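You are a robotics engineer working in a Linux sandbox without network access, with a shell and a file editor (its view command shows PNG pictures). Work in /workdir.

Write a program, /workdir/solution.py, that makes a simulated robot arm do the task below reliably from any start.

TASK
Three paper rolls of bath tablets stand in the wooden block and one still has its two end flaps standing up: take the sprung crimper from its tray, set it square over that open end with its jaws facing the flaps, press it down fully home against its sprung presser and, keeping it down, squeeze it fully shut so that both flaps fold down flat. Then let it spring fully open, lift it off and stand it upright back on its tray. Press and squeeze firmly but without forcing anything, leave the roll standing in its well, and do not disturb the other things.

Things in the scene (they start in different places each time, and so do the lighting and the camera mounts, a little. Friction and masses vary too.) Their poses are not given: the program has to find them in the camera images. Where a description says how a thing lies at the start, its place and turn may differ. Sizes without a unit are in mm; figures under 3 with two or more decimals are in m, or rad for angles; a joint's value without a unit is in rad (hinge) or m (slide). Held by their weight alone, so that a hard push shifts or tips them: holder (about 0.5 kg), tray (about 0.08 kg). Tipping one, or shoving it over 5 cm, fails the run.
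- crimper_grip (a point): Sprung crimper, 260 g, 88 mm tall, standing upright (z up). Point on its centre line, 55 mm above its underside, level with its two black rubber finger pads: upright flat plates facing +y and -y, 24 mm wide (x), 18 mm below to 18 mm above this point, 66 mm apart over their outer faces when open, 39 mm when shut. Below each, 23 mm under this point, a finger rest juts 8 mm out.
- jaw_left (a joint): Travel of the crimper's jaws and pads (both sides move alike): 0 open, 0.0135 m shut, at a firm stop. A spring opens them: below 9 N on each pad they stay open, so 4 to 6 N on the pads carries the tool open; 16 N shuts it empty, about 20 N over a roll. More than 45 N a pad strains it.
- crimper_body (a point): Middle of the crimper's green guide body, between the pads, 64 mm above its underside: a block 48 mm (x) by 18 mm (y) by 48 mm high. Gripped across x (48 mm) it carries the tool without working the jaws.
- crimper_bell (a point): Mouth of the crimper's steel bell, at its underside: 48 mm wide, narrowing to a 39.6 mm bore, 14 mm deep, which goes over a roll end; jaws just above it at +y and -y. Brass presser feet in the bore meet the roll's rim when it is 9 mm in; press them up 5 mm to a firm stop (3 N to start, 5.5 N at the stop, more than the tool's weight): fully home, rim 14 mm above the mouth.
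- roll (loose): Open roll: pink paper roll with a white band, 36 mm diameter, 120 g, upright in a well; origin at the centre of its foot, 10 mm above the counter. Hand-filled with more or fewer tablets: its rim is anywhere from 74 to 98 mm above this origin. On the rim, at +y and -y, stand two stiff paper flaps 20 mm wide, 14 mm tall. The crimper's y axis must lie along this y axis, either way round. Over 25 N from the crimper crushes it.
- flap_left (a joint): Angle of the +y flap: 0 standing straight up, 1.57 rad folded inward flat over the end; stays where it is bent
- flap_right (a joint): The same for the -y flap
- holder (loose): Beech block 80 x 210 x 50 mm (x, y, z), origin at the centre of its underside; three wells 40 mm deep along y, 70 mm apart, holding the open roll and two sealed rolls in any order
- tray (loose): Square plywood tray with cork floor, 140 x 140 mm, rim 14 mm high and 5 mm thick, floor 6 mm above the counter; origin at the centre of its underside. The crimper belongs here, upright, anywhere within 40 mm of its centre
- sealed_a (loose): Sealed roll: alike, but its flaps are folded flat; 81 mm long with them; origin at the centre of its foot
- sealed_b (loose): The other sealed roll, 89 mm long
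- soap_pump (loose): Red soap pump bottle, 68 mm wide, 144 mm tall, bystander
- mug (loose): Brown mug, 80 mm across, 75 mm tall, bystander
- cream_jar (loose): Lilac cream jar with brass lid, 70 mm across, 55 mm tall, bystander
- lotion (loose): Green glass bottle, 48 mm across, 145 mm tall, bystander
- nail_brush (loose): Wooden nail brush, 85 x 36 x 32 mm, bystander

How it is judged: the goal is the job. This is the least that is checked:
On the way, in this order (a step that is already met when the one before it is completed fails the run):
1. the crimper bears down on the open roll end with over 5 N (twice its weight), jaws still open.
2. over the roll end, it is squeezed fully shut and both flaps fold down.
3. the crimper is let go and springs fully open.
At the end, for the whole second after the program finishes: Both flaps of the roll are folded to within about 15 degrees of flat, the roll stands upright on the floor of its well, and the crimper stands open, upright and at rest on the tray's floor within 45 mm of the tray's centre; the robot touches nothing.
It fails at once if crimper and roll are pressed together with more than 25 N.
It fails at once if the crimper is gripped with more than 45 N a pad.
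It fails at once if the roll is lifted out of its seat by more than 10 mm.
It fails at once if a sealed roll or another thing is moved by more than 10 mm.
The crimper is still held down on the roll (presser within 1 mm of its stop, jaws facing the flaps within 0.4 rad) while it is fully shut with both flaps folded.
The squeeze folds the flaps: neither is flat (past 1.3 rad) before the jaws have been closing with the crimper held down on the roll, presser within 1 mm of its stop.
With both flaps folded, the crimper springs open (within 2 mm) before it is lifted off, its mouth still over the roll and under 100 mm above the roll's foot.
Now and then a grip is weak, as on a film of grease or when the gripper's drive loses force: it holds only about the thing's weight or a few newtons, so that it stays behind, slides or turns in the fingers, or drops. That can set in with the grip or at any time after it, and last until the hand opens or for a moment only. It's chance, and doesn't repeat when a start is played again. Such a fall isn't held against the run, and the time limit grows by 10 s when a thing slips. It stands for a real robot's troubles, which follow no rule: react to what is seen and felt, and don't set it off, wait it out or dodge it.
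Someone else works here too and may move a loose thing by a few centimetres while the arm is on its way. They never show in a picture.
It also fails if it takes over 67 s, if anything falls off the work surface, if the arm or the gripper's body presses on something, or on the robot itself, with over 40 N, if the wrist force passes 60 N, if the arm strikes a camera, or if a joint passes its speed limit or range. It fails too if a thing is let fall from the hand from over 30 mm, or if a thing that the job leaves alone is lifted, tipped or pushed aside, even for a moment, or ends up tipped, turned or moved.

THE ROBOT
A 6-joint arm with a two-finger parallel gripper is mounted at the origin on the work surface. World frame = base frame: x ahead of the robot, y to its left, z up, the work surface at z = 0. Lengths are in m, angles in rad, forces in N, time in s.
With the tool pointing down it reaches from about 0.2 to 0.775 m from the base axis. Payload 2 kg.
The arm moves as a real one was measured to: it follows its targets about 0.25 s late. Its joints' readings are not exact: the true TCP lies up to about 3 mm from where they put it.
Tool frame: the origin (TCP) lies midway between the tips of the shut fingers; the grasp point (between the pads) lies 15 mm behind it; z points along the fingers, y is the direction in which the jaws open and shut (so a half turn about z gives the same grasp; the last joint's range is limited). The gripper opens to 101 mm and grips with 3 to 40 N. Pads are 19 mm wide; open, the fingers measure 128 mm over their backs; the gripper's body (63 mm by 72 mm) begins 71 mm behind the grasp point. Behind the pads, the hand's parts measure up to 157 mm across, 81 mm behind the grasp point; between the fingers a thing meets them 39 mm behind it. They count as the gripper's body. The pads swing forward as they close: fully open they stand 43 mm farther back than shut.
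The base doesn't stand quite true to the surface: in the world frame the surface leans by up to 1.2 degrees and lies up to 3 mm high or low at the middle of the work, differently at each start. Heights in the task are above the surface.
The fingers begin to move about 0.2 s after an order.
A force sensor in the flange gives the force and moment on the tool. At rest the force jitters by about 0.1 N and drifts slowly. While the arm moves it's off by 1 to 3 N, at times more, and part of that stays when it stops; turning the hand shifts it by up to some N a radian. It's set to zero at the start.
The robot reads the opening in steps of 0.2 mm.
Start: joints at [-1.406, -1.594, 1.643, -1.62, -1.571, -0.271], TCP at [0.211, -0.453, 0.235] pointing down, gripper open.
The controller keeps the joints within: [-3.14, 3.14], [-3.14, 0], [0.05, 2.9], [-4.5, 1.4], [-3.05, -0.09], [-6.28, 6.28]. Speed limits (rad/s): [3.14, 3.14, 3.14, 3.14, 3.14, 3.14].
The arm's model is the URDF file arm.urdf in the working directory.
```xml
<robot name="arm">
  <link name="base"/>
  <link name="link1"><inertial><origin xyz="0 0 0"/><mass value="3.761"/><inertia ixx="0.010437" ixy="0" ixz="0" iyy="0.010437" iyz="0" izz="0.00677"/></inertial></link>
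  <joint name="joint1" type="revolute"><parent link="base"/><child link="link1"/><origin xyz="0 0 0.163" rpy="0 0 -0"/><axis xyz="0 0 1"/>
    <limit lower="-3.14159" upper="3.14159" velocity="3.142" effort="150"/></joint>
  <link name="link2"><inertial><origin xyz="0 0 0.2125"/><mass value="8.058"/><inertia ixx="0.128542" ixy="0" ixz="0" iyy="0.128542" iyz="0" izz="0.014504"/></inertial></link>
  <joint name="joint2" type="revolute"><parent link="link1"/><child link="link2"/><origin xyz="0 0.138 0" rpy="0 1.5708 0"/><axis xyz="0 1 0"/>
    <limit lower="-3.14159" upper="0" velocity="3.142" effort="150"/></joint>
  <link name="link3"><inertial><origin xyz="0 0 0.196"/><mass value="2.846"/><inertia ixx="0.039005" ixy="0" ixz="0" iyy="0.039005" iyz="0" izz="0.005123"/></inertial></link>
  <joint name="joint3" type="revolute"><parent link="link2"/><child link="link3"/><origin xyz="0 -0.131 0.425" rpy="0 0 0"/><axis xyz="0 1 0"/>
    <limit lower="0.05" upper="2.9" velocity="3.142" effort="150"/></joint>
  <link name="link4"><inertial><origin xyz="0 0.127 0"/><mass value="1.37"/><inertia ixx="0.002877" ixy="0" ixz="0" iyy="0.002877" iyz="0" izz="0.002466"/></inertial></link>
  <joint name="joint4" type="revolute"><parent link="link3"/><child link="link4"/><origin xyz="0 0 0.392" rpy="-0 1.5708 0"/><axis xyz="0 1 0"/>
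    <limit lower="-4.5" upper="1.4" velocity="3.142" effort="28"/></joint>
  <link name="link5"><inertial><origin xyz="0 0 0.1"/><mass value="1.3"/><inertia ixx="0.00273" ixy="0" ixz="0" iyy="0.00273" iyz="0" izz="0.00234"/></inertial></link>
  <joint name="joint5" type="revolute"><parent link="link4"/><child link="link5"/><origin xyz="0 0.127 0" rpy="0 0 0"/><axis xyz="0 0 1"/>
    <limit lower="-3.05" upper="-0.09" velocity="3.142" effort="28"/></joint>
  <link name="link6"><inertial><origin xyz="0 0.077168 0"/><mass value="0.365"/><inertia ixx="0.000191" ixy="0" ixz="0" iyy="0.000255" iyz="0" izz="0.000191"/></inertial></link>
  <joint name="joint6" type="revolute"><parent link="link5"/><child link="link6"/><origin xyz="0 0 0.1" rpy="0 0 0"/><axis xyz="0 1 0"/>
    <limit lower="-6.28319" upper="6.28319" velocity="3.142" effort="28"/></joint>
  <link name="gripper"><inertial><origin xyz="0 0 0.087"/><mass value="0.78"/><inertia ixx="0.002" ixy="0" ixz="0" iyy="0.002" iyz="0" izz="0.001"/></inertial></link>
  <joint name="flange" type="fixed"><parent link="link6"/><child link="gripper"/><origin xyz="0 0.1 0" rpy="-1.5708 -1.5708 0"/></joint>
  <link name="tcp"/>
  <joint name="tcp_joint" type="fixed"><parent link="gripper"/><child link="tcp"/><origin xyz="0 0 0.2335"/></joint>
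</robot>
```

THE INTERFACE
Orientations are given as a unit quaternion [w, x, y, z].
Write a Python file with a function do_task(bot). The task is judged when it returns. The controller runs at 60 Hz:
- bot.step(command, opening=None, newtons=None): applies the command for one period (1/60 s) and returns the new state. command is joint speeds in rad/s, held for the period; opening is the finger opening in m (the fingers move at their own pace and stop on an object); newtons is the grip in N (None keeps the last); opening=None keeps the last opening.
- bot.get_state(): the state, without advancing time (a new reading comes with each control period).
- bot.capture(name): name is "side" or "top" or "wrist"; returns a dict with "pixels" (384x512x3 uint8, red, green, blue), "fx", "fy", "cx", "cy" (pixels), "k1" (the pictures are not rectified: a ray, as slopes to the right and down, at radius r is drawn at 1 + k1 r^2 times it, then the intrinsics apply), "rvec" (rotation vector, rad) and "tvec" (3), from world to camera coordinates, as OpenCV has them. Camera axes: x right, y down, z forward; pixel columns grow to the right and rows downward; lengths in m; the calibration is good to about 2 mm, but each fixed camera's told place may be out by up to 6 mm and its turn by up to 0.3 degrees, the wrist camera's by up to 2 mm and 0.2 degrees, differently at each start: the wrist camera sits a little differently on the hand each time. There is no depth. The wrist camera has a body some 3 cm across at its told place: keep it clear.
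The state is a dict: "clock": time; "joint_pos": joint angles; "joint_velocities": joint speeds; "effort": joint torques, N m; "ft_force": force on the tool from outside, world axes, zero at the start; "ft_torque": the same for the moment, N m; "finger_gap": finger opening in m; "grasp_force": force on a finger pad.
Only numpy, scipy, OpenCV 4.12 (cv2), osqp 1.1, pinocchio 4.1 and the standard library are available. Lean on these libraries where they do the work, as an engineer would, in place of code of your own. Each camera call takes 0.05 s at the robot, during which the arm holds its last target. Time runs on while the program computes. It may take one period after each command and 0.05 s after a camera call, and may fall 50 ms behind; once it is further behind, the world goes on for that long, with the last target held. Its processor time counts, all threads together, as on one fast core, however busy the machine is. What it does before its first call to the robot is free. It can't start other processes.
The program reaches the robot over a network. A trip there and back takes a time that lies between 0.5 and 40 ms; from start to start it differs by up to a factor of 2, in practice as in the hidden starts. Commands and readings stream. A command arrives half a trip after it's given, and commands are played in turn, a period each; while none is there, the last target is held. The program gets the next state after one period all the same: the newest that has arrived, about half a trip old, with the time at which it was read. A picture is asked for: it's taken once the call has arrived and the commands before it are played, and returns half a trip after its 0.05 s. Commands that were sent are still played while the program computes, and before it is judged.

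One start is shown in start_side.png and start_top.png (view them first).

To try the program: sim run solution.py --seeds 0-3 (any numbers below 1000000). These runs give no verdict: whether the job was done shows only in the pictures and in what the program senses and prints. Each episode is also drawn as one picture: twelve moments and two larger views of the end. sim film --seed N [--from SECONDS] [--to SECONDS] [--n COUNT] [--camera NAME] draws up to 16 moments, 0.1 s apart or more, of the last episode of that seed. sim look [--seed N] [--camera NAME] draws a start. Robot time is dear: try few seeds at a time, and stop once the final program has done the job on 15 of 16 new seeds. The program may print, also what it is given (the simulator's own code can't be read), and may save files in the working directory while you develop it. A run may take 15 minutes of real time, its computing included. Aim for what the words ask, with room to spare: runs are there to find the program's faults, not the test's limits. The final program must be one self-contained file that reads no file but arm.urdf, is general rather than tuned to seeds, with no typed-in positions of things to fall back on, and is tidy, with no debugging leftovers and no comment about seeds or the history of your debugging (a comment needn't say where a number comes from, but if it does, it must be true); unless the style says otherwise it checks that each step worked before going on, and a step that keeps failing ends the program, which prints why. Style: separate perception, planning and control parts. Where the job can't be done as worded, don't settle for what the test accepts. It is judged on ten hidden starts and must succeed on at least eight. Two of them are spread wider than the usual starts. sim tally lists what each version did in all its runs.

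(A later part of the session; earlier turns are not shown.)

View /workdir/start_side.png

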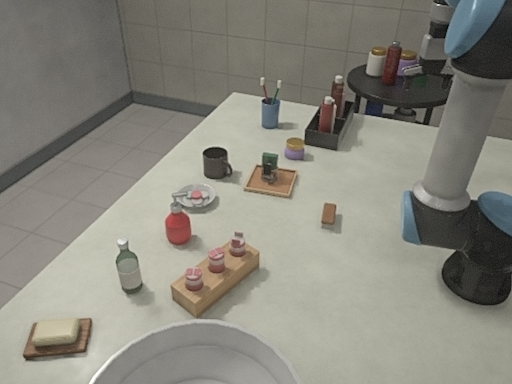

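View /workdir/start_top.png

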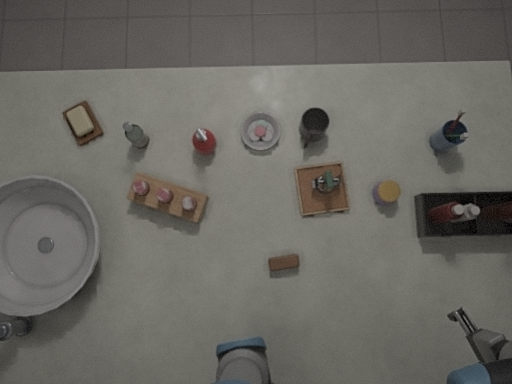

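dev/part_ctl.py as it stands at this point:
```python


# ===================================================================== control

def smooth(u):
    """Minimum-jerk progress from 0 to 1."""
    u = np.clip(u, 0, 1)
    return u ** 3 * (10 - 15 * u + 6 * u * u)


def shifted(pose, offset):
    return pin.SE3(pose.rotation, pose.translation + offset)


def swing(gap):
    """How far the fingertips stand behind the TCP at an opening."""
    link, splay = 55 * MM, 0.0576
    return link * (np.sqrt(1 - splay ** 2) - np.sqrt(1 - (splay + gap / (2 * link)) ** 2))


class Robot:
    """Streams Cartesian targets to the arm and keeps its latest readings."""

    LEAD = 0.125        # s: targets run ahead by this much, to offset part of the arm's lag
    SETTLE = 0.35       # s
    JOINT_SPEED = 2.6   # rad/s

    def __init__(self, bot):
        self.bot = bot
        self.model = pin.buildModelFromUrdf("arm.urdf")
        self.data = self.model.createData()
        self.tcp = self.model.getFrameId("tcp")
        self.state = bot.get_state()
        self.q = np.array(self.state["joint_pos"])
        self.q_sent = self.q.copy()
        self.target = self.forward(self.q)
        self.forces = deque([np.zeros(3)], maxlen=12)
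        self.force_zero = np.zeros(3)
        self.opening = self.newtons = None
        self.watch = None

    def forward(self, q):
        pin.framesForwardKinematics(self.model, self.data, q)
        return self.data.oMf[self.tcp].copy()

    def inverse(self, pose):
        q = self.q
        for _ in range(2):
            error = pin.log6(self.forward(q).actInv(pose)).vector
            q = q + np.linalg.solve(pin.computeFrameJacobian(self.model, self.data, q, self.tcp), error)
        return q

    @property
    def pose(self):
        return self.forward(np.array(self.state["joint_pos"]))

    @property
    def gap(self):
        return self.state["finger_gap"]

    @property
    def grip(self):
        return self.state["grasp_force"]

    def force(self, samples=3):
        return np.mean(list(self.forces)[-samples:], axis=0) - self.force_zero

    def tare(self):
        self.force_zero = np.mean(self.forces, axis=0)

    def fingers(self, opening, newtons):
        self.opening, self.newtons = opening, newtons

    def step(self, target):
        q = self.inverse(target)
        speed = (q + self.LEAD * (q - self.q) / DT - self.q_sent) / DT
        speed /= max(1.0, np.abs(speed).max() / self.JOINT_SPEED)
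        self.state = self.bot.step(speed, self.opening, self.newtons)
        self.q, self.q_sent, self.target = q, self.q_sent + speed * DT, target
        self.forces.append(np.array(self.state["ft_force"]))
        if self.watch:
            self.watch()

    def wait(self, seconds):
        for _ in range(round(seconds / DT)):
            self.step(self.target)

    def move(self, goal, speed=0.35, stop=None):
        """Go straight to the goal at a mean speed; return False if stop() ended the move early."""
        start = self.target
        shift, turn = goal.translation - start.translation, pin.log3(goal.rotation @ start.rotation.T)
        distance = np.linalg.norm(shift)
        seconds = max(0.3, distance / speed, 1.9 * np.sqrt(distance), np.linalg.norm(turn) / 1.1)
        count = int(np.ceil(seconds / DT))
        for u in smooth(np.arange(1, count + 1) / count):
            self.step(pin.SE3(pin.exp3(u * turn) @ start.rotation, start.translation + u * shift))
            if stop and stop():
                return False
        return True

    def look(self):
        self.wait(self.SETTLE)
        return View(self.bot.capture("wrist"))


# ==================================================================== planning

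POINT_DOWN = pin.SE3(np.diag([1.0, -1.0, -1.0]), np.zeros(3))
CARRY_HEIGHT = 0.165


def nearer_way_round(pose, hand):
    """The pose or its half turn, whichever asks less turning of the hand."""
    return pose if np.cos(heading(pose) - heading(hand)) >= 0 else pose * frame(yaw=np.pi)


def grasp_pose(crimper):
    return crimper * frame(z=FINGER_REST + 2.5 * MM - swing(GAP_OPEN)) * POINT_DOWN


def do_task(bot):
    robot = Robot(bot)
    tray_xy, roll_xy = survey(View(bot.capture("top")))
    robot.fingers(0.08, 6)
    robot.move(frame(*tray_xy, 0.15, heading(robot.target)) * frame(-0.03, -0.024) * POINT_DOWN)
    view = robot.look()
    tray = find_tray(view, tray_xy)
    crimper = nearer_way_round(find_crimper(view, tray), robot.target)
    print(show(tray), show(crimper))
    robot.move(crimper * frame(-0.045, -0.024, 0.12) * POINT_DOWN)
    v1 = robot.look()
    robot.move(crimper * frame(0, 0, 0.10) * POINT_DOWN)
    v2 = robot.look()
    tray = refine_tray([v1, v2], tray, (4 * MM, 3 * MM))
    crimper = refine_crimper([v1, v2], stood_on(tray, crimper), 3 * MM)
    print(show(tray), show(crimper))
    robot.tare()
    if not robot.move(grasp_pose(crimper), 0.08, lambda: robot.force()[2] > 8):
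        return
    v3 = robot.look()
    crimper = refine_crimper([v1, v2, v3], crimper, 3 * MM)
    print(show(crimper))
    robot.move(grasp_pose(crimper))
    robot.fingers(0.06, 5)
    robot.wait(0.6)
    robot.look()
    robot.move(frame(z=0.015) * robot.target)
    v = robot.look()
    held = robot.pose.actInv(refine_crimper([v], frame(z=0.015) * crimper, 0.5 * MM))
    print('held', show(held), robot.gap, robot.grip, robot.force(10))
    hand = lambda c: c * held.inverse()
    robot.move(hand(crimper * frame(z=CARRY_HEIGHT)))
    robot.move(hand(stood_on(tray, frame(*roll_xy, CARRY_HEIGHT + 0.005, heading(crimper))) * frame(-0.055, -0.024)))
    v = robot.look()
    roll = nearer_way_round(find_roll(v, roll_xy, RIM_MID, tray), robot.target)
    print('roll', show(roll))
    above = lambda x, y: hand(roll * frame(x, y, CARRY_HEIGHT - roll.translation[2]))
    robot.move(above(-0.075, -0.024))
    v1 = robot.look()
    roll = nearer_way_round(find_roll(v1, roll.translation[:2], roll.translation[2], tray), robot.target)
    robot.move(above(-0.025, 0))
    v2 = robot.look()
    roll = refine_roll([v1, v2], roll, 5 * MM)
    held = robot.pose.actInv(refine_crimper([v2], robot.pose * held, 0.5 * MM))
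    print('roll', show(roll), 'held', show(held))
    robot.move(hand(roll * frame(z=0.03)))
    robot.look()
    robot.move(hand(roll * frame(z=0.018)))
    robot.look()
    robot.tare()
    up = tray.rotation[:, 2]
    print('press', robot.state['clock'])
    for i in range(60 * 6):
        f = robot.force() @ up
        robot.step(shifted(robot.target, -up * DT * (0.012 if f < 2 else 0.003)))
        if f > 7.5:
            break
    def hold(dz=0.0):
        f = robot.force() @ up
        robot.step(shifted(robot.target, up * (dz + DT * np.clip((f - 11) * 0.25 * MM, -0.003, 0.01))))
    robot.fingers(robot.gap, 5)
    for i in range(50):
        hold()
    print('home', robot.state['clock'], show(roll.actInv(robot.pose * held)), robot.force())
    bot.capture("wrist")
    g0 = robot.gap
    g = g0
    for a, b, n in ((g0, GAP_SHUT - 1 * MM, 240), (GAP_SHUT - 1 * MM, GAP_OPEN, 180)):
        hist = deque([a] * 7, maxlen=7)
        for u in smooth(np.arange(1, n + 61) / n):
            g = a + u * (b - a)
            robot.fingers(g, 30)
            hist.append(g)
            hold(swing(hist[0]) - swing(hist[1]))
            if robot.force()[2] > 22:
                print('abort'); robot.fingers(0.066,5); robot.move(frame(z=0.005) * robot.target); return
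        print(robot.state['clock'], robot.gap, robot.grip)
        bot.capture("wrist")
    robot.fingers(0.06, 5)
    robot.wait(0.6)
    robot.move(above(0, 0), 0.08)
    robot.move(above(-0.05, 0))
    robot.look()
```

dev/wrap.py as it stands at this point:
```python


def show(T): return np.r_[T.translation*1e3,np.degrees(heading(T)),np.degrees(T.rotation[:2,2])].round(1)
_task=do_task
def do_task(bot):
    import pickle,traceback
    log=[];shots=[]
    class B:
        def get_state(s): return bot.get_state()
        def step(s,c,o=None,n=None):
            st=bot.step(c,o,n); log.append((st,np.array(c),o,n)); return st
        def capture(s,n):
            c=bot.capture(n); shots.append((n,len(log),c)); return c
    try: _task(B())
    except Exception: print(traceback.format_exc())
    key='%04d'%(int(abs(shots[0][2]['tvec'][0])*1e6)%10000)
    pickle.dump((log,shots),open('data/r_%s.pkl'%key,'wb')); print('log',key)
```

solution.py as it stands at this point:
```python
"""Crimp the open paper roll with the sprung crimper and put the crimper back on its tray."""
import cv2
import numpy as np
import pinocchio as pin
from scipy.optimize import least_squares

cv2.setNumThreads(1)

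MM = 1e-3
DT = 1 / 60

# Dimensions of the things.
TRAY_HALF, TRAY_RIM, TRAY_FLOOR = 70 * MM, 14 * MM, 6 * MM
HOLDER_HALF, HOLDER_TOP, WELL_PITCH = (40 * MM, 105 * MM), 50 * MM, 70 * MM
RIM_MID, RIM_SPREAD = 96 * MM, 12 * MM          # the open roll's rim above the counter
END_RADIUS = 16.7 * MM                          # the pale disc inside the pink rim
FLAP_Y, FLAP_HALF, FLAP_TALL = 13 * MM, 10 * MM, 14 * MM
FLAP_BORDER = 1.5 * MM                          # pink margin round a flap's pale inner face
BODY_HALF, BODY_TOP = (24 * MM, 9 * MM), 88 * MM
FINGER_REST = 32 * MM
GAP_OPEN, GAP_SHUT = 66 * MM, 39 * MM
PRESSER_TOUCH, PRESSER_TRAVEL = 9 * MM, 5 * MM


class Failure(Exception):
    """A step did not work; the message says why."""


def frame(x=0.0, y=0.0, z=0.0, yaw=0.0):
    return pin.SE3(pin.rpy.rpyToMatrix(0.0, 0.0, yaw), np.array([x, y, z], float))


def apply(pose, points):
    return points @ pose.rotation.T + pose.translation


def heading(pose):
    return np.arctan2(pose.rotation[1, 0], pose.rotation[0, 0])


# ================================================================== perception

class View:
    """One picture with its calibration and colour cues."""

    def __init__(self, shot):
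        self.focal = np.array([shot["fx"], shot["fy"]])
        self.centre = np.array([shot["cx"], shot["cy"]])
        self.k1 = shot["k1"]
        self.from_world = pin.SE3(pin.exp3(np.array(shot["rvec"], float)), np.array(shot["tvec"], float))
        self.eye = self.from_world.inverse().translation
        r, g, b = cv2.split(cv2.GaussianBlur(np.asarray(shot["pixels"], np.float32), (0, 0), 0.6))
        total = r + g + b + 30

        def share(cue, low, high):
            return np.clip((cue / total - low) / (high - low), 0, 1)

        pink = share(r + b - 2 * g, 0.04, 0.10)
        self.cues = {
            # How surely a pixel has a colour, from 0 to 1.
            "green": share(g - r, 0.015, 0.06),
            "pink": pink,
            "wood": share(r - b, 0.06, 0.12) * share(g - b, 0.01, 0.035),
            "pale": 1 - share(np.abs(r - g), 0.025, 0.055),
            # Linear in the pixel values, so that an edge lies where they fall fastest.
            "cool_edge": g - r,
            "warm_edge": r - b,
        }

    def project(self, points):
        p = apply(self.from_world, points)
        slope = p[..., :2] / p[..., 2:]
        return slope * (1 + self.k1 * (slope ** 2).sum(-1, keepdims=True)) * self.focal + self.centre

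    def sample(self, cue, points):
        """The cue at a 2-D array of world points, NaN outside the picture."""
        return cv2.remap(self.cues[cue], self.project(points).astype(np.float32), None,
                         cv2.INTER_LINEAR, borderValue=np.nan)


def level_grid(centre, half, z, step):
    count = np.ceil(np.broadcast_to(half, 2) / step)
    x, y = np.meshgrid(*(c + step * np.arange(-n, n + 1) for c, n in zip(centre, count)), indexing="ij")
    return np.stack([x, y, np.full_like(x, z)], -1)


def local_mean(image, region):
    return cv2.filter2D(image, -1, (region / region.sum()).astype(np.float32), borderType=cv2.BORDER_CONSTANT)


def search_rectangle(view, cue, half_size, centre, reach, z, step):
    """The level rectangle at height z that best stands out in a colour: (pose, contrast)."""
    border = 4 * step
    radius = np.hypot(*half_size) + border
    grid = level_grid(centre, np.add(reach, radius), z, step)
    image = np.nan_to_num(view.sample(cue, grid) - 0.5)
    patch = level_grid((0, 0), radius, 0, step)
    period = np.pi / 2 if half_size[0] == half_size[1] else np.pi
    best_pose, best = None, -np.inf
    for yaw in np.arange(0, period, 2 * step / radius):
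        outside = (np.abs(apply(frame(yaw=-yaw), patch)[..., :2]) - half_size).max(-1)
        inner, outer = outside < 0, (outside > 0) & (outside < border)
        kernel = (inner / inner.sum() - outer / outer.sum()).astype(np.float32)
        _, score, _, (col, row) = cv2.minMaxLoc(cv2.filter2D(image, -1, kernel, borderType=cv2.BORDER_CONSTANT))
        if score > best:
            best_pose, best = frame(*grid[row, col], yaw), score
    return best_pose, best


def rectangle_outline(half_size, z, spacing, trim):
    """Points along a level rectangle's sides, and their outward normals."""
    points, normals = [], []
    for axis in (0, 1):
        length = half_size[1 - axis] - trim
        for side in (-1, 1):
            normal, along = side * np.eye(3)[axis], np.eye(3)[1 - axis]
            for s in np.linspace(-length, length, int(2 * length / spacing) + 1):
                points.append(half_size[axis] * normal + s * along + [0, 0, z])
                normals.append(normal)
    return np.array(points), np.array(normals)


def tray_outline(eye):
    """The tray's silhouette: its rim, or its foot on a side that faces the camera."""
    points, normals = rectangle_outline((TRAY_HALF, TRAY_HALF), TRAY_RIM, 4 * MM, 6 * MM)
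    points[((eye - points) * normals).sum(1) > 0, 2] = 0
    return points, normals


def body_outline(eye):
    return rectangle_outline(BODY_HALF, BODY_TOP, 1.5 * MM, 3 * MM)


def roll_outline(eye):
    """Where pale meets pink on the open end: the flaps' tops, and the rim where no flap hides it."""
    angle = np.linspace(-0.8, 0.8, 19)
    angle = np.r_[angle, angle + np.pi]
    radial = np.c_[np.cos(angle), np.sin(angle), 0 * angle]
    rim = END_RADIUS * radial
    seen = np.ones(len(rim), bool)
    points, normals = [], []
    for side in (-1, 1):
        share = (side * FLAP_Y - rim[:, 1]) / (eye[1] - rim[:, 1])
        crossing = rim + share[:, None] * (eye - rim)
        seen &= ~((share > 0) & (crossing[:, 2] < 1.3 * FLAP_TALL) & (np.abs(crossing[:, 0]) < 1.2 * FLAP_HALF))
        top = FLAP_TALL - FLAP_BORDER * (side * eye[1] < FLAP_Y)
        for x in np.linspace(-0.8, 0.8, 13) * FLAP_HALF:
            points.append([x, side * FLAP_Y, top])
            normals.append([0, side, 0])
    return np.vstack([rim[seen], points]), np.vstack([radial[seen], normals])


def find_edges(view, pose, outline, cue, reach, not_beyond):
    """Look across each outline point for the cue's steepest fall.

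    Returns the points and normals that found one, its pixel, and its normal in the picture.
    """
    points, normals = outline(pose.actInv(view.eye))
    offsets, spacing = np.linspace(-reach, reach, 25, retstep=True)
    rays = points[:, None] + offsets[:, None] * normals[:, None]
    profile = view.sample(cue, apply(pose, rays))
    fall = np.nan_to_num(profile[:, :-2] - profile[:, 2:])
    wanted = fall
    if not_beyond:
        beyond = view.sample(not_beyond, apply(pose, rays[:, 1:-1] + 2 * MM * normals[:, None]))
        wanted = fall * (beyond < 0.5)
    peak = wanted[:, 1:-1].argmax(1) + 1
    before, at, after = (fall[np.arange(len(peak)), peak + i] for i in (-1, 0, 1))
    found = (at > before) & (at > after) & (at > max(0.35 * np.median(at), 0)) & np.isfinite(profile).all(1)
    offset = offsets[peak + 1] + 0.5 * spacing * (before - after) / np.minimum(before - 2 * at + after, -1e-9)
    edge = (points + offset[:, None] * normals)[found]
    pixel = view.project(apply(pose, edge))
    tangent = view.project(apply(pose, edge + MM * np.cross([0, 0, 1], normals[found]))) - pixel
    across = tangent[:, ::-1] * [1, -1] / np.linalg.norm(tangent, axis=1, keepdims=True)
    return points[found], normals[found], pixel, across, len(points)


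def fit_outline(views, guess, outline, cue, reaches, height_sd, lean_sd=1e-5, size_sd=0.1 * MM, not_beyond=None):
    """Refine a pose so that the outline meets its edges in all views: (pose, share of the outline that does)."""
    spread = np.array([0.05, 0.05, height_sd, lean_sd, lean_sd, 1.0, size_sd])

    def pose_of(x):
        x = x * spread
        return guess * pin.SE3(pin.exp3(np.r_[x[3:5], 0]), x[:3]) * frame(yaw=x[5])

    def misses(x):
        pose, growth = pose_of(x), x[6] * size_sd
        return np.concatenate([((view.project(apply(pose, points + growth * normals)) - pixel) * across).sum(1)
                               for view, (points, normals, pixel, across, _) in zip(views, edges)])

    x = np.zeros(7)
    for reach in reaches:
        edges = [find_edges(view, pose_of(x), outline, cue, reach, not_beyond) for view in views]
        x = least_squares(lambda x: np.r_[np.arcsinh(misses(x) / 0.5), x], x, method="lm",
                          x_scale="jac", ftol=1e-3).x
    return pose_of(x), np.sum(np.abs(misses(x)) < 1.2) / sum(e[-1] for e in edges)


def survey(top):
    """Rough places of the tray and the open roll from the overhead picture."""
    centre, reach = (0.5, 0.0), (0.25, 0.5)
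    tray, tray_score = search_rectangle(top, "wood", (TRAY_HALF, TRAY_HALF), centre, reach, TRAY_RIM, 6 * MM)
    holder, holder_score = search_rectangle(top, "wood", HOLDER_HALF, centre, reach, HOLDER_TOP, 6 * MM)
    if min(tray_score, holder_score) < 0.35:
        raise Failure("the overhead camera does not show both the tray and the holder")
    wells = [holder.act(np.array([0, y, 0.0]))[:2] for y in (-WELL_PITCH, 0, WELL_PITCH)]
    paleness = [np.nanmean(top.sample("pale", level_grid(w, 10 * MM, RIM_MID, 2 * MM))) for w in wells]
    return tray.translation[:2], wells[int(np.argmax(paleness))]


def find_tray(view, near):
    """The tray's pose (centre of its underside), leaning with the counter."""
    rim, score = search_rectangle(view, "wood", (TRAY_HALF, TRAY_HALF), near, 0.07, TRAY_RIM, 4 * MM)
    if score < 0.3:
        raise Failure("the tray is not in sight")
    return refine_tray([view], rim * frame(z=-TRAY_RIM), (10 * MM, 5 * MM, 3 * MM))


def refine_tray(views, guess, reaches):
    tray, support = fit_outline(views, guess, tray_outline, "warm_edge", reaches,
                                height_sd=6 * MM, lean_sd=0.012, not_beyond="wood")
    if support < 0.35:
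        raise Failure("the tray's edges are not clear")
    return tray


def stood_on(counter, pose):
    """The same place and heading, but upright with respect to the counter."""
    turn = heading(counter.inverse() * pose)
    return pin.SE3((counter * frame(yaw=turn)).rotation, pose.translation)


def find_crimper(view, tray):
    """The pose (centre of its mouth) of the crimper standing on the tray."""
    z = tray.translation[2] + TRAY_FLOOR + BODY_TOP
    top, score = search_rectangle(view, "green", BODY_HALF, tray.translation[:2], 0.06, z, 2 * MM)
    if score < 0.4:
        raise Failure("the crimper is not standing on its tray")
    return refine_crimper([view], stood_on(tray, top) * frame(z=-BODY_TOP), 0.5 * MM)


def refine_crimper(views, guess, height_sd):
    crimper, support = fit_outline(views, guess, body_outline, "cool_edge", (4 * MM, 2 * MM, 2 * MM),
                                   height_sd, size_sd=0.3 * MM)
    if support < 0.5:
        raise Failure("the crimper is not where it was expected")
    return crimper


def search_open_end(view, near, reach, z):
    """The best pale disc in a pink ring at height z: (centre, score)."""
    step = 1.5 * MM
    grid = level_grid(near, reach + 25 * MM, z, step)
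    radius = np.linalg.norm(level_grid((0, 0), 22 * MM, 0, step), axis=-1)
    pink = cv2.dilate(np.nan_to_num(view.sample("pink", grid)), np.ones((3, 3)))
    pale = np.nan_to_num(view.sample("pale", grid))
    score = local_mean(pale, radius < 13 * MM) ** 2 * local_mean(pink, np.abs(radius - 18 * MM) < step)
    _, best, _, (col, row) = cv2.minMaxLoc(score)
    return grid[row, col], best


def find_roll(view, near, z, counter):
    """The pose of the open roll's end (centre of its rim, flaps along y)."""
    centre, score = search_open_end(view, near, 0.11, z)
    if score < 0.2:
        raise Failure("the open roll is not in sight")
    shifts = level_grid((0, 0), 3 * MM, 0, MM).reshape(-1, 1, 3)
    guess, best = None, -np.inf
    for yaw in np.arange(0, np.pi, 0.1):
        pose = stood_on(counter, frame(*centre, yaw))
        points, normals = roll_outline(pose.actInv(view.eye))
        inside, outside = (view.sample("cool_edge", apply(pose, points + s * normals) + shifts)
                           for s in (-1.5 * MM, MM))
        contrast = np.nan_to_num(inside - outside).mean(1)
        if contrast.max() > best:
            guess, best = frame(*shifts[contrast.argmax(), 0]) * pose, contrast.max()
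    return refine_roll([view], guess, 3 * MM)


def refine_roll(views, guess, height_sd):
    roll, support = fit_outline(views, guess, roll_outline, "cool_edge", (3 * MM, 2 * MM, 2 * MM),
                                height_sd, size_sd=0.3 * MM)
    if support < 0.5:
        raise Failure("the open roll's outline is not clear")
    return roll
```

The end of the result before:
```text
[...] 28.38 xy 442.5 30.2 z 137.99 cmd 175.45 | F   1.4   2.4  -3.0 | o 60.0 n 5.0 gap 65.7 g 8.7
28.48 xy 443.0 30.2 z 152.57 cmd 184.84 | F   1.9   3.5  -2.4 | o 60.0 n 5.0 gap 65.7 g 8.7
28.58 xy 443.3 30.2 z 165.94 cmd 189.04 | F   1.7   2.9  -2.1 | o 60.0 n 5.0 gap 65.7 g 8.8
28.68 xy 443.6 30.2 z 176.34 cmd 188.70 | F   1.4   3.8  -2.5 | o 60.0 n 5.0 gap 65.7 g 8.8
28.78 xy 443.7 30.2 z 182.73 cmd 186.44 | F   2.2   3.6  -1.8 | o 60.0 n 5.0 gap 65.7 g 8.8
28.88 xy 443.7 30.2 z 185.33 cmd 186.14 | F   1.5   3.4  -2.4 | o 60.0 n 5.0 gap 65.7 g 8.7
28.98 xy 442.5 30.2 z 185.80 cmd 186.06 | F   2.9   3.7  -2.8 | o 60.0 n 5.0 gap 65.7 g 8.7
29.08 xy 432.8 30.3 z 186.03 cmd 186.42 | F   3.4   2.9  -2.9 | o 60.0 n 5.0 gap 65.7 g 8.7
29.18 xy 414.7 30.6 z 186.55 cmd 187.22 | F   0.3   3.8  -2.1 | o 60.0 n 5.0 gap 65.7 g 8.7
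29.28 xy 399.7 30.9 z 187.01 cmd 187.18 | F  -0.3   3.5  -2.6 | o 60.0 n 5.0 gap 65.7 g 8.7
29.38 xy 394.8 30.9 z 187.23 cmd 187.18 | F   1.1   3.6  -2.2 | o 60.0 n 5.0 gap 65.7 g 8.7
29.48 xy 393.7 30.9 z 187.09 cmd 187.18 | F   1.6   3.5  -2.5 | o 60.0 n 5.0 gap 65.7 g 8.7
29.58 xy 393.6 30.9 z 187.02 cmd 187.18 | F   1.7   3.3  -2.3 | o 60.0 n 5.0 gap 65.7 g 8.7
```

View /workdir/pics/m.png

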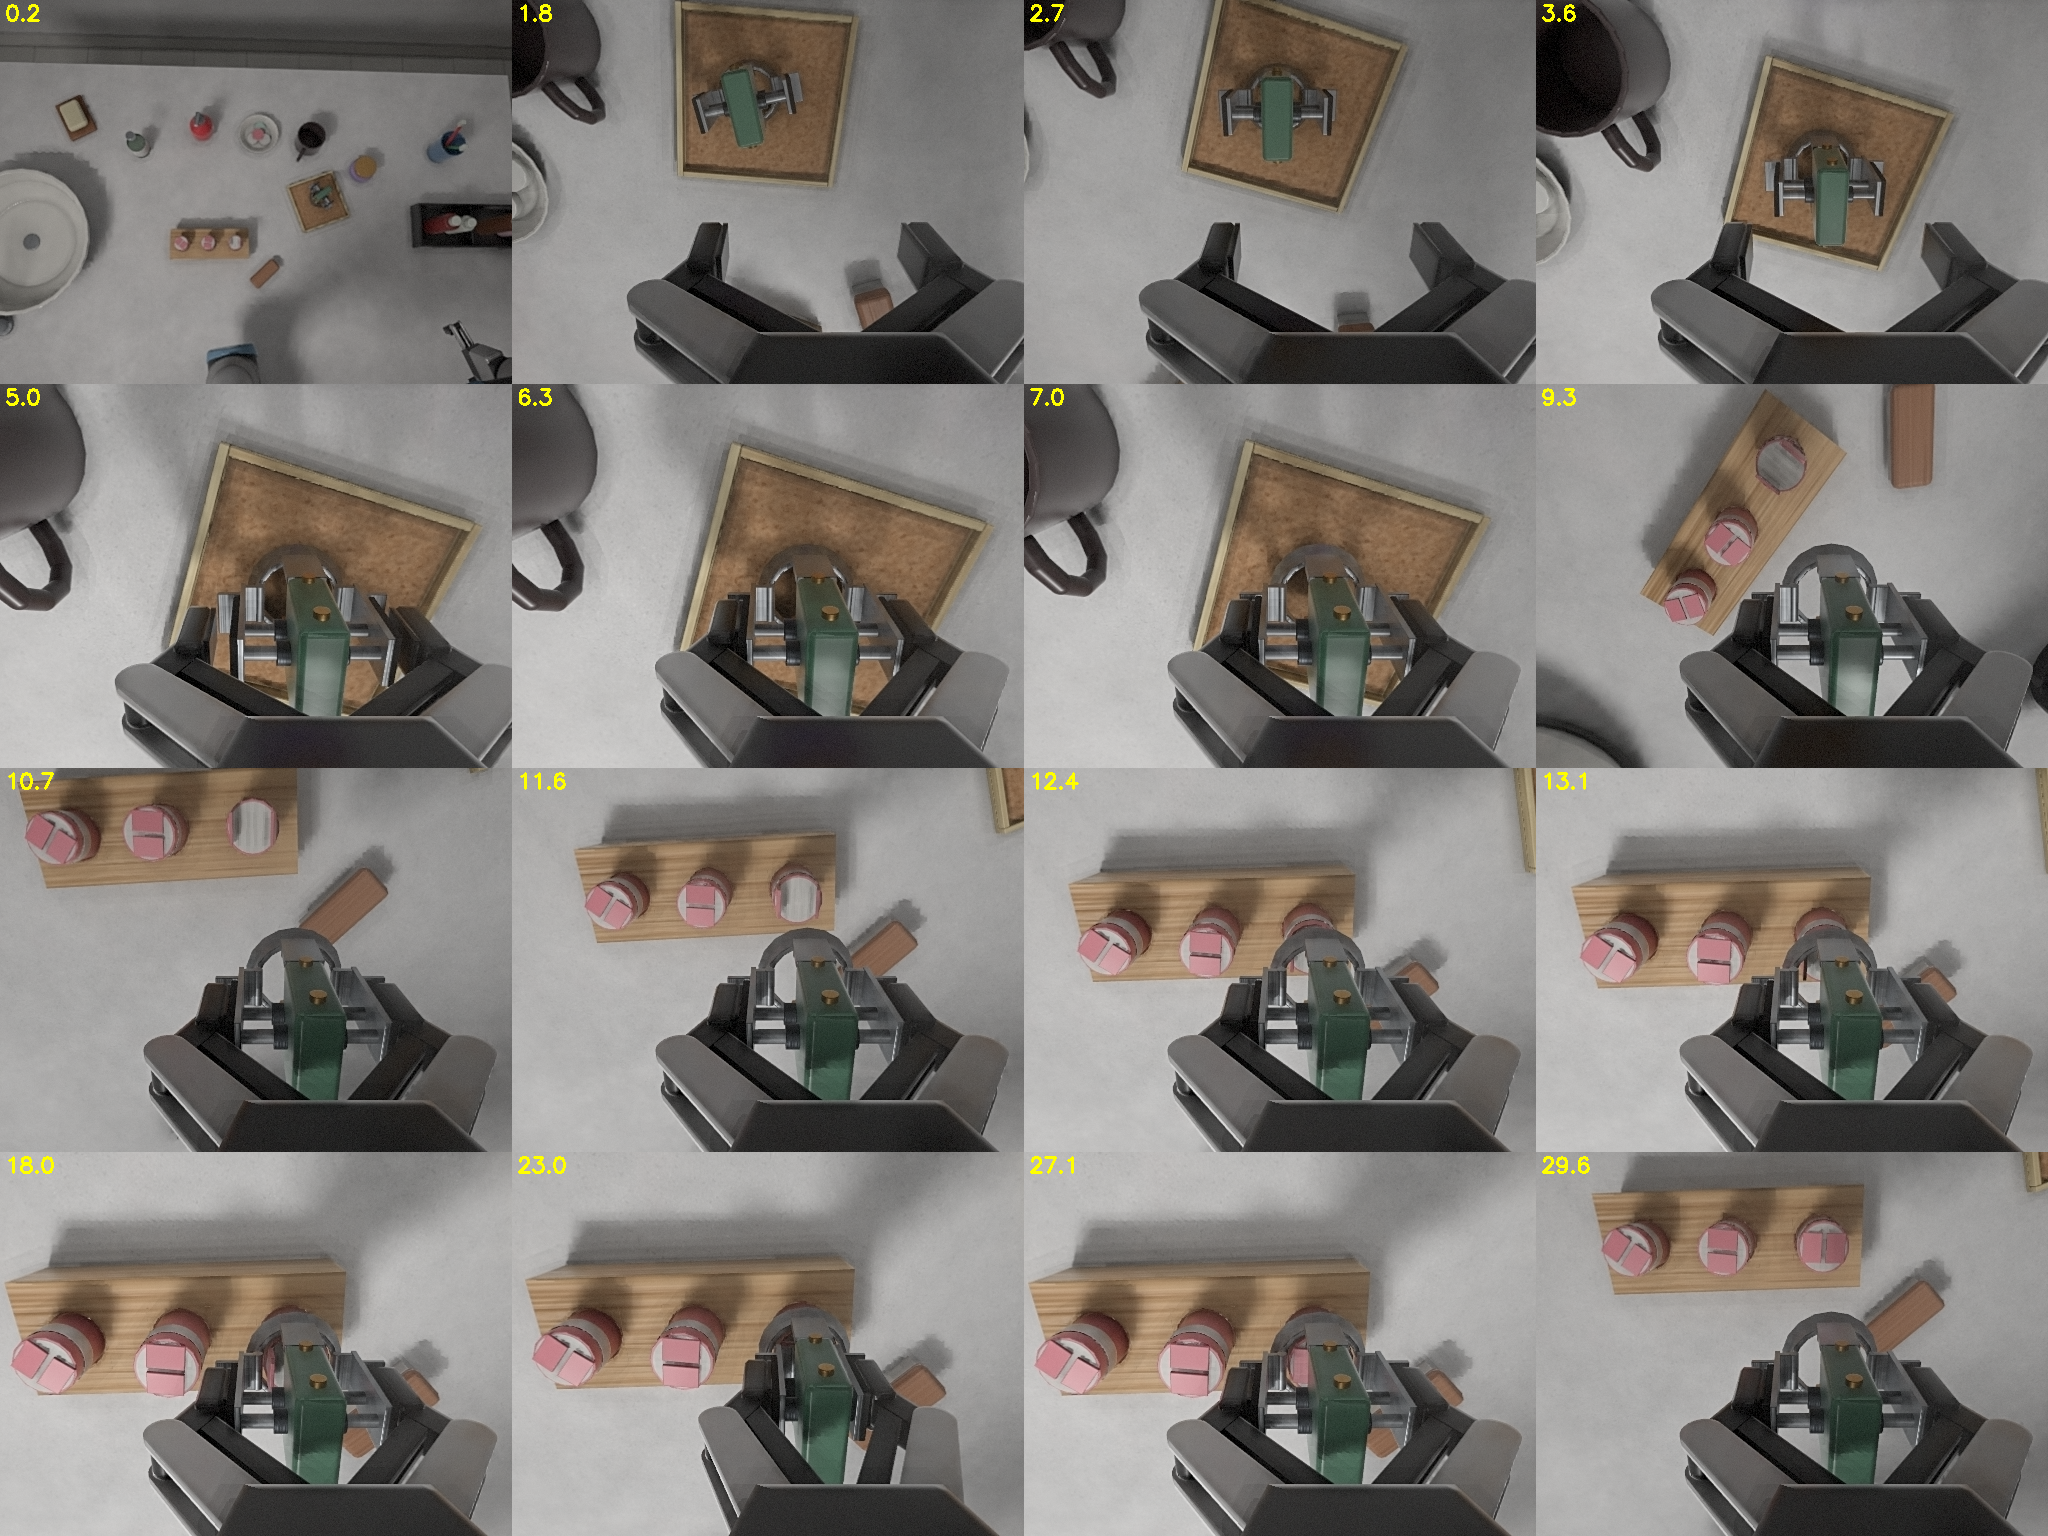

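```bash
cd /workdir; python - <<'E'
s=open('dev/part_perc.py').read()
s=s.replace("import cv2\n","from collections import deque\n\nimport cv2\n",1)
s=s.replace('''    """A step did not work; the message says why."""
''','''    """A step did not work; the message says why."""


class Slip(Failure):
    """The crimper has moved in the fingers or left them."""
''')
s+='''

def roll_stands_at(view, roll):
    """Whether the roll's pink side shows, just above the holder, where it is thought to be."""
    facing = np.arctan2(*roll.actInv(view.eye)[1::-1])
    angle, depth = np.meshgrid(facing + np.linspace(-0.9, 0.9, 13), np.linspace(24, 30, 4) * MM)
    side = np.stack([ROLL_RADIUS * np.cos(angle), ROLL_RADIUS * np.sin(angle), -depth], -1)
    return np.mean(view.sample("pink", apply(roll, side)))


def flap_cover(view, roll):
    """How fully each flap's place on the end is pink, from 0 (standing) to 1 (folded)."""
    patches = (level_grid((0, side * 7 * MM), (7 * MM, 2 * MM), 2 * MM, MM) for side in (-1, 1))
    return [np.mean(view.sample("pink", apply(roll, patch))) for patch in patches]
'''
s=s.replace("END_RADIUS = 16.7","ROLL_RADIUS = 18 * MM\nEND_RADIUS = 16.7")
open('dev/part_perc.py','w').write(s)
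c=open('dev/part_ctl.py').read()
c=c[:c.index("    def look(self):")]+'''    def creep(self, direction, speed, force, distance):
        """Advance until something pushes back with this force; return False if nothing does in time."""
        for _ in range(int(distance / (speed * DT))):
            self.step(shifted(self.target, direction * speed * DT))
            if -self.force() @ direction > force:
                return True
        return False

    def bear(self, direction, force, retreat=0.0):
        """One period of force control along a direction, drawing back by a known amount meanwhile."""
        excess = -self.force() @ direction - force
        retreat += DT * np.clip(self.ADMITTANCE * excess, -2 * MM, 10 * MM)
        self.step(shifted(self.target, -direction * retreat))

    def look(self):
        self.wait(self.SETTLE)
        return View(self.bot.capture("wrist"))


# ==================================================================== planning

POINT_DOWN = pin.SE3(np.diag([1.0, -1.0, -1.0]), np.zeros(3))
CARRY_HEIGHT = 0.165        # the crimper's mouth clears the tallest bystander
CAMERA_SIDE = -24 * MM      # a sideways shift of the hand that puts the camera in line with a thing
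EASY_REACH = 0.70


def way_round(pose, hand):
    """The pose or its half turn: the one that needs less turning, unless viewing it overstretches the arm."""
    def cost(option):
        stretch = np.linalg.norm((option * frame(x=-0.08)).translation[:2]) - EASY_REACH
        return 100 * max(stretch, 0) - np.cos(heading(option) - heading(hand))
    return min(pose, pose * frame(yaw=np.pi), key=cost)


def at_height(counter, pose, height):
    """The pose raised or lowered to a height above the counter."""
    return pose * frame(z=height - counter.actInv(pose.translation)[2])


def tips_above_rests(crimper, gap, clearance):
    """The hand's pose with its fingertips this far above the crimper's finger rests."""
    return crimper * frame(z=FINGER_REST + clearance - swing(gap)) * POINT_DOWN


# ======================================================================== task

CARRY_GRIP, SQUEEZE_GRIP = 5.0, 26.0        # N a pad
PRESS_FORCE, PRESS_LIMIT = 11.0, 18.0       # N on the roll
GAP_CLEAR, GAP_NEAR, GAP_HOLD = 80 * MM, 70 * MM, 60 * MM


class Job:
    """The sequence of steps, and what is known about the scene."""

    def __init__(self, bot):
        self.robot = Robot(bot)
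        tray_xy, roll_xy = survey(View(bot.capture("top")))
        self.tray = frame(*tray_xy)
        self.roll = frame(*roll_xy, RIM_MID)
        self.held = None            # the crimper's pose in the hand
        self.held_look = None       # the same as the camera measures it

    @property
    def down(self):
        return -self.tray.rotation[:, 2]

    def facing_hand(self, pose):
        """The same place, upright, with the hand's present heading."""
        return stood_on(self.tray, frame(*pose.translation, heading(self.robot.target)))

    def carry(self, crimper, **options):
        return self.robot.move(crimper * self.held.inverse(), **options)

    def view_from_above(self, pose, x, y=CAMERA_SIDE):
        self.carry(at_height(self.tray, pose * frame(x, y), CARRY_HEIGHT))
        return self.robot.look()

    def rise(self):
        self.carry(at_height(self.tray, self.robot.target * self.held, CARRY_HEIGHT), speed=0.15)

    def locate_crimper(self):
        robot = self.robot
        robot.fingers(GAP_CLEAR, CARRY_GRIP)
        robot.move(self.facing_hand(self.tray) * frame(-0.02, CAMERA_SIDE, 0.17) * POINT_DOWN)
        view = robot.look()
        self.tray = find_tray(view, self.tray.translation[:2])
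        crimper = way_round(find_crimper(view, self.tray), robot.target)
        robot.move(crimper * frame(-0.04, CAMERA_SIDE, 0.125) * POINT_DOWN)
        views = [robot.look()]
        robot.move(crimper * frame(z=0.10) * POINT_DOWN)
        views.append(robot.look())
        self.tray = refine_tray(views, self.tray, (4 * MM, 3 * MM))
        crimper = refine_crimper(views, at_height(self.tray, stood_on(self.tray, crimper), TRAY_FLOOR), 0.1 * MM)
        print("tray", show(self.tray), "crimper", show(crimper))
        return crimper

    def grasp(self, crimper):
        robot = self.robot
        robot.tare()
        if not robot.move(tips_above_rests(crimper, GAP_NEAR, 4 * MM), 0.07, lambda: robot.force() @ self.down < -6):
            raise Failure("the fingers met something on the way to the crimper")
        before = refine_crimper([robot.look()], crimper, 0.1 * MM)
        print("before", show(crimper.actInv(before)))
        if np.linalg.norm(before.translation - crimper.translation) > 3.5 * MM:
            raise Failure("the crimper is no longer where it was seen")
        robot.fingers(GAP_NEAR, CARRY_GRIP)
        robot.wait(0.4)
        robot.tare()
        if not robot.creep(self.down, 4 * MM, 2.0, 10 * MM):
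            raise Failure("the fingertips did not find the finger rests")
        print("touch", show(tips_above_rests(crimper, GAP_NEAR, 0).actInv(robot.pose)))
        robot.move(robot.pose * frame(z=swing(GAP_OPEN) - swing(GAP_NEAR) - 0.3 * MM))
        robot.fingers(GAP_HOLD, CARRY_GRIP)
        after = refine_crimper([robot.look()], before, 0.1 * MM)
        print("gripped", robot.gap, robot.grip, robot.force(), show(before.actInv(after)))
        if abs(robot.gap - GAP_OPEN) > 1.5 * MM:
            raise Failure("the fingers did not close on the crimper's pads")
        self.held_look = robot.pose.actInv(after)
        self.held = pin.SE3(POINT_DOWN.rotation, robot.pose.actInv(crimper.translation))
        self.held.translation[1] = self.held_look.translation[1]
        robot.move(shifted(robot.target, -12 * MM * self.down), 0.025)
        self.check_grip(robot.look())

    def check_grip(self, view):
        robot = self.robot
        expected = robot.pose * self.held_look
        try:
            moved = expected.actInv(refine_crimper([view], expected, 0.1 * MM))
        except Failure:
            raise Slip("the crimper is not in its place in the hand") from None
        print("t %.1f" % robot.state["clock"], "in hand", show(moved), robot.gap, round(robot.grip, 1))
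        if np.linalg.norm(moved.translation) > 2 * MM or abs(robot.gap - GAP_OPEN) > 2 * MM:
            raise Slip("the crimper has slipped in the fingers")

    def locate_roll(self):
        view = self.view_from_above(self.facing_hand(self.roll), -0.05)
        self.check_grip(view)
        roll = find_roll(view, self.roll.translation[:2], at_height(self.tray, self.roll, RIM_MID).translation[2], self.tray)
        self.roll = way_round(roll, self.robot.target)
        print("roll", show(self.roll))
        views = [self.view_from_above(self.roll, -0.07)]
        roll = find_roll(views[0], roll.translation[:2], roll.translation[2], self.tray)
        self.roll = way_round(roll, self.robot.target)
        views.append(self.view_from_above(self.roll, -0.025, 0))
        self.check_grip(views[1])
        self.roll = refine_roll(views, self.roll, 5 * MM)
        print("roll", show(self.roll))

    def depth(self):
        """How far the crimper's mouth is below the roll's rim."""
        return -self.roll.actInv((self.robot.pose * self.held).translation)[2]

    def press(self):
        robot = self.robot
        self.carry(at_height(self.tray, self.roll, CARRY_HEIGHT - 0.015))
        self.carry(self.roll * frame(z=FLAP_TALL + 6 * MM), speed=0.08)
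        view = robot.look()
        self.check_grip(view)
        print("stands", roll_stands_at(view, self.roll))
        if roll_stands_at(view, self.roll) < 0.5:
            raise Failure("the roll is no longer where it was seen")
        robot.tare()
        touched = robot.creep(self.down, 12 * MM, 2.0, FLAP_TALL + PRESSER_TOUCH + 14 * MM)
        first = self.depth()
        print("presser", first)
        if not touched or first < PRESSER_TOUCH - 6 * MM:
            raise Failure("the bell did not go over the roll")
        if not robot.creep(self.down, 3 * MM, 7.5, PRESSER_TRAVEL + 6 * MM):
            raise Failure("the presser did not reach its stop")
        robot.fingers(GAP_OPEN, CARRY_GRIP)
        for _ in range(round(0.6 / DT)):
            robot.bear(self.down, PRESS_FORCE)
        print("home", self.depth(), robot.force())
        if self.depth() < PRESSER_TOUCH + PRESSER_TRAVEL - 4 * MM:
            raise Failure("the crimper jammed before it was home")

    def work_jaws(self, start, end, seconds, dwell):
        """Move the fingers slowly while the arm offsets their swing and keeps the crimper pressed home."""
        robot = self.robot
        gaps = start + (end - start) * smooth(np.arange(0, seconds + dwell, DT) / seconds)
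        tips = swing(np.clip(gaps + 0.5 * MM, GAP_SHUT, GAP_OPEN))
        retreats = np.r_[np.zeros(round(0.12 / DT)), -np.diff(tips)]
        for gap, retreat in zip(gaps, retreats):
            robot.fingers(gap, SQUEEZE_GRIP)
            robot.bear(self.down, PRESS_FORCE, retreat)
            if -robot.force() @ self.down > PRESS_LIMIT:
                robot.fingers(GAP_OPEN, CARRY_GRIP)
                raise Failure("the load on the roll rose too far")

    def squeeze(self):
        robot = self.robot
        self.work_jaws(GAP_OPEN, GAP_SHUT - 3 * MM, 3.5, 0.5)
        print("shut", robot.gap, robot.grip, robot.force())
        shut = robot.gap < GAP_SHUT + 0.6 * MM and -robot.force(10) @ self.down > 7
        self.work_jaws(GAP_SHUT - 3 * MM, GAP_OPEN + 1.5 * MM, 2.8, 0.3)
        print("open", robot.gap, robot.grip, robot.force())
        robot.fingers(GAP_HOLD, CARRY_GRIP)
        for _ in range(round(0.5 / DT)):
            robot.bear(self.down, 6.0)
        print("regrip", robot.gap, robot.grip, robot.force())
        if not shut:
            raise Failure("the crimper did not shut fully")
        if robot.gap < GAP_OPEN - 1.5 * MM:
            raise Failure("the crimper did not spring open")

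    def lift_off(self):
        self.robot.move(shifted(self.robot.target, -12 * MM * self.down), 0.025)
        self.check_grip(self.robot.look())
        self.rise()
        view = self.view_from_above(self.roll, -0.06)
        print("cover", flap_cover(view, self.roll))
        self.check_grip(view)

    def put_back(self):
        robot = self.robot
        view = self.view_from_above(self.facing_hand(self.tray), -0.055)
        self.check_grip(view)
        seen = find_tray(view, self.tray.translation[:2])
        print("tray", show(seen))
        self.tray = at_height(self.tray, stood_on(self.tray, seen), 0)
        spot = self.facing_hand(self.tray) * frame(z=TRAY_FLOOR)
        self.carry(spot * frame(z=0.10))
        self.carry(spot * frame(z=6 * MM), speed=0.08)
        self.check_grip(robot.look())
        robot.tare()
        if not robot.creep(self.down, 5 * MM, 2.0, 15 * MM):
            raise Failure("the crimper did not reach the tray's floor")
        print("set", show(spot.actInv(robot.pose * self.held)))
        robot.wait(0.2)
        robot.fingers(GAP_CLEAR, CARRY_GRIP)
        robot.wait(0.5)
        robot.move(spot * frame(z=0.13) * POINT_DOWN, 0.15)
        view = robot.look()
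        crimper = find_crimper(view, self.tray)
        print("final", show(self.tray.actInv(crimper)))

    def run(self):
        self.grasp(self.locate_crimper())
        self.rise()
        self.locate_roll()
        self.press()
        self.squeeze()
        self.lift_off()
        self.put_back()


def do_task(bot):
    try:
        Job(bot).run()
    except Failure as failure:
        print("Stopped:", failure)
'''
c=c.replace("    JOINT_SPEED = 2.6   # rad/s\n","    JOINT_SPEED = 2.6   # rad/s\n    ADMITTANCE = 0.2 * MM   # m/s for each newton\n")
open('dev/part_ctl.py','w').write(c)
w=open('dev/wrap.py').read().replace("def show(T)","np.set_printoptions(precision=2,suppress=True)\ndef show(T)")
open('dev/wrap.py','w').write(w)
E
cat dev/part_perc.py dev/part_ctl.py > solution.py; cat solution.py dev/wrap.py > dev/try.py; sim run dev/try.py --seeds 2-5
```

```text
seed 2: ran (9.57 s, 0.33 s of it while the program computed)
  peaks (forces smoothed over 0.04 s; joint_speed as a share of its limit): {'wrist_N': 6.09, 'joint_speed': 0.46}
  printed:
    tray [ 527.9 -291.8   -4.8   71.2   -0.3   -1. ] crimper [ 534.4 -286.4    1.1  -44.3   -0.3   -1. ]
    before [ 1.1  0.8 -0.  -1.5 -0.  -0. ]
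    touch [ 0.1  0.1 -0.4  0.   0.   0. ]
    gripped 0.065702 5.5196173273816385 [-0.99  0.04  1.72] [ 0.3 -0.2 -0.   0.3 -0.  -0. ]
    Stopped: the crimper is not in its place in the hand
    log 0899
seed 3: ran (14.51 s, 0.64 s of it while the program computed)
  peaks (forces smoothed over 0.04 s; joint_speed as a share of its limit): {'wrist_N': 6.72, 'joint_speed': 0.69}
  printed:
    tray [ 444.9 -295.8   -7.     3.7   -1.4   -0.3] crimper [ 438.2 -286.7   -1.2 -122.8   -1.4   -0.3]
    before [ 0.7  0.4 -0.  -0.1 -0.  -0. ]
    touch [ 0.   0.  -0.3 -0.   0.   0. ]
    gripped 0.065702 5.4009030014276505 [ 0.23 -0.02  1.46] [ 0.1  0.2 -0.  -0.1 -0.  -0. ]
    t 8.9 in hand [ 0.2 -0.  -0.   0.  -0.  -0. ] 0.065702 7.1
    t 11.4 in hand [ 0.2 -0.  -0.   0.2 -0.  -0. ] 0.065702 7.2
    roll [ 501.2   -1.3   92.1 -148.8   -1.4   -0.3]
    t 13.1 in hand [ 3.  -0.2 -0.   0.8 -0.   0. ] 0.065702 7.2
    Stopped: the crimper has slipped in the fingers
    log 9781
seed 4: ran (36.63 s, 1.12 s of it while the program computed)
  peaks (forces smoothed over 0.04 s; joint_speed as a share of its limit): {'wrist_N': 12.42, 'joint_speed': 0.66}
  printed:
    tray [ 532.3 -164.6    1.4   70.9    1.2    0.1] crimper [ 531.4 -169.     7.3   -2.6    1.2    0.1]
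    before [ 0.8  0.  -0.  -0.  -0.  -0. ]
    touch [ 0.1  0.1 -3.  -0.   0.   0. ]
    gripped 0.065702 5.962763652205467 [-0.26  0.57  1.65] [-0.   0.1 -0.  -0.1 -0.  -0. ]
    t 8.8 in hand [ 0.1  0.  -0.   0.2 -0.  -0. ] 0.065702 7.1
    t 11.0 in hand [ 0.   0.1 -0.   0.1 -0.  -0. ] 0.065702 7.2
    roll [557.8  15.6  89.6  -9.7   1.2   0.1]
    t 12.6 in hand [-0.2  0.1 -0.  -0.4 -0.  -0. ] 0.065702 7.2
    roll [557.6  15.6  89.2 -10.1   1.2   0.1]
    t 13.9 in hand [-0.1 -0.  -0.   0.4 -0.   0. ] 0.065702 7.2
    stands 0.5183711
    presser 0.009576603151787974
    home 0.015151187754232492 [-0.58 -0.38  7.73]
    shut 0.037791 21.78604409005402 [-1.94  0.42 11.61]
    open 0.06743099999999999 2.4873290264076786 [-0.57 -0.28  7.03]
    regrip 0.067184 3.2902460171953862 [-0.9   0.07  8.73]
    t 27.0 in hand [-0.2  0.  -0.   0.1 -0.  -0. ] 0.065702 8.6
    cover [np.float32(1.0), np.float32(1.0)]
    t 28.4 in hand [-0.2 -0.  -0.   0.1 -0.   0. ] 0.065702 8.6
    t 29.7 in hand [-0.2 -0.  -0.   0.4 -0.   0. ] 0.065702 8.6
    tray [ 532.  -164.7    1.2   71.     0.6   -0.2]
    t 31.9 in hand [-0.2 -0.1 -0.   0.4 -0.  -0. ] 0.065702 8.6
    set [-0.1  0.1 -0.2 -0.   0.  -0. ]
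    final [ 0.   0.3  5.9 98.9  0.   0. ]
    log 9185
seed 5: ran (36.95 s, 0.6 s of it while the program computed)
  peaks (forces smoothed over 0.04 s; joint_speed as a share of its limit): {'wrist_N': 11.75, 'joint_speed': 0.67}
  printed:
    tray [ 617.9 -233.3   -6.6   80.2    0.3   -0.6] crimper [ 618.4 -237.2   -0.8   -0.6    0.3   -0.6]
    before [ 0.4 -0.1 -0.   0.4 -0.  -0. ]
    touch [ 0.1 -0.1 -2.3  0.   0.  -0. ]
    gripped 0.065702 5.811732262372971 [-0.33  0.15  1.17] [ 0.  -0.2 -0.  -0.6 -0.  -0. ]
    t 8.5 in hand [ 0.2  0.  -0.  -0.2 -0.  -0. ] 0.065702 7.2
    t 11.2 in hand [ 0.5  0.1 -0.  -0.3 -0.  -0. ] 0.065702 7.3
    roll [539.8 176.   92.3  12.6   0.3  -0.6]
    t 12.7 in hand [ 0.3  0.  -0.   0.4 -0.   0. ] 0.065702 7.3
    roll [540.7 176.2  96.8  13.1   0.3  -0.6]
    t 13.9 in hand [ 0.3  0.2 -0.  -0.4 -0.  -0. ] 0.065702 7.3
    stands 0.86403143
    presser 0.009446807383807905
    home 0.014912205194842737 [-1.02  0.35  8.06]
    shut 0.037791 22.312590296496637 [-1.49 -0.06 11.44]
    open 0.06743099999999999 2.6349253616672286 [-0.8  -0.43  7.37]
    regrip 0.066937 3.2208661299955565 [-0.95 -0.22  8.95]
    t 27.0 in hand [-0.   0.2 -0.  -0.  -0.  -0. ] 0.065702 8.5
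    cover [np.float32(1.0), np.float32(1.0)]
    t 28.4 in hand [ 0.   0.2 -0.  -0.1 -0.  -0. ] 0.065702 8.5
    t 30.0 in hand [ 0.1  0.  -0.   0.3 -0.   0. ] 0.065702 8.5
    tray [ 618.  -233.3   -6.8   80.2    0.2   -0.5]
    t 32.3 in hand [-0.1  0.  -0.   0.4 -0.  -0. ] 0.065702 8.5
    set [-0.1  0.1 -0.2 -0.   0.  -0. ]
    final [ -0.4   0.3   5.9 -66.8  -0.    0. ]
    log 2110
seed 2 drawn, picture: /workdir/pics/film_10_2.png
seed 3 drawn, picture: /workdir/pics/film_10_3.png
seed 4 drawn, picture: /workdir/pics/film_10_4.png
seed 5 drawn, picture: /workdir/pics/film_10_5.png
4 run
```

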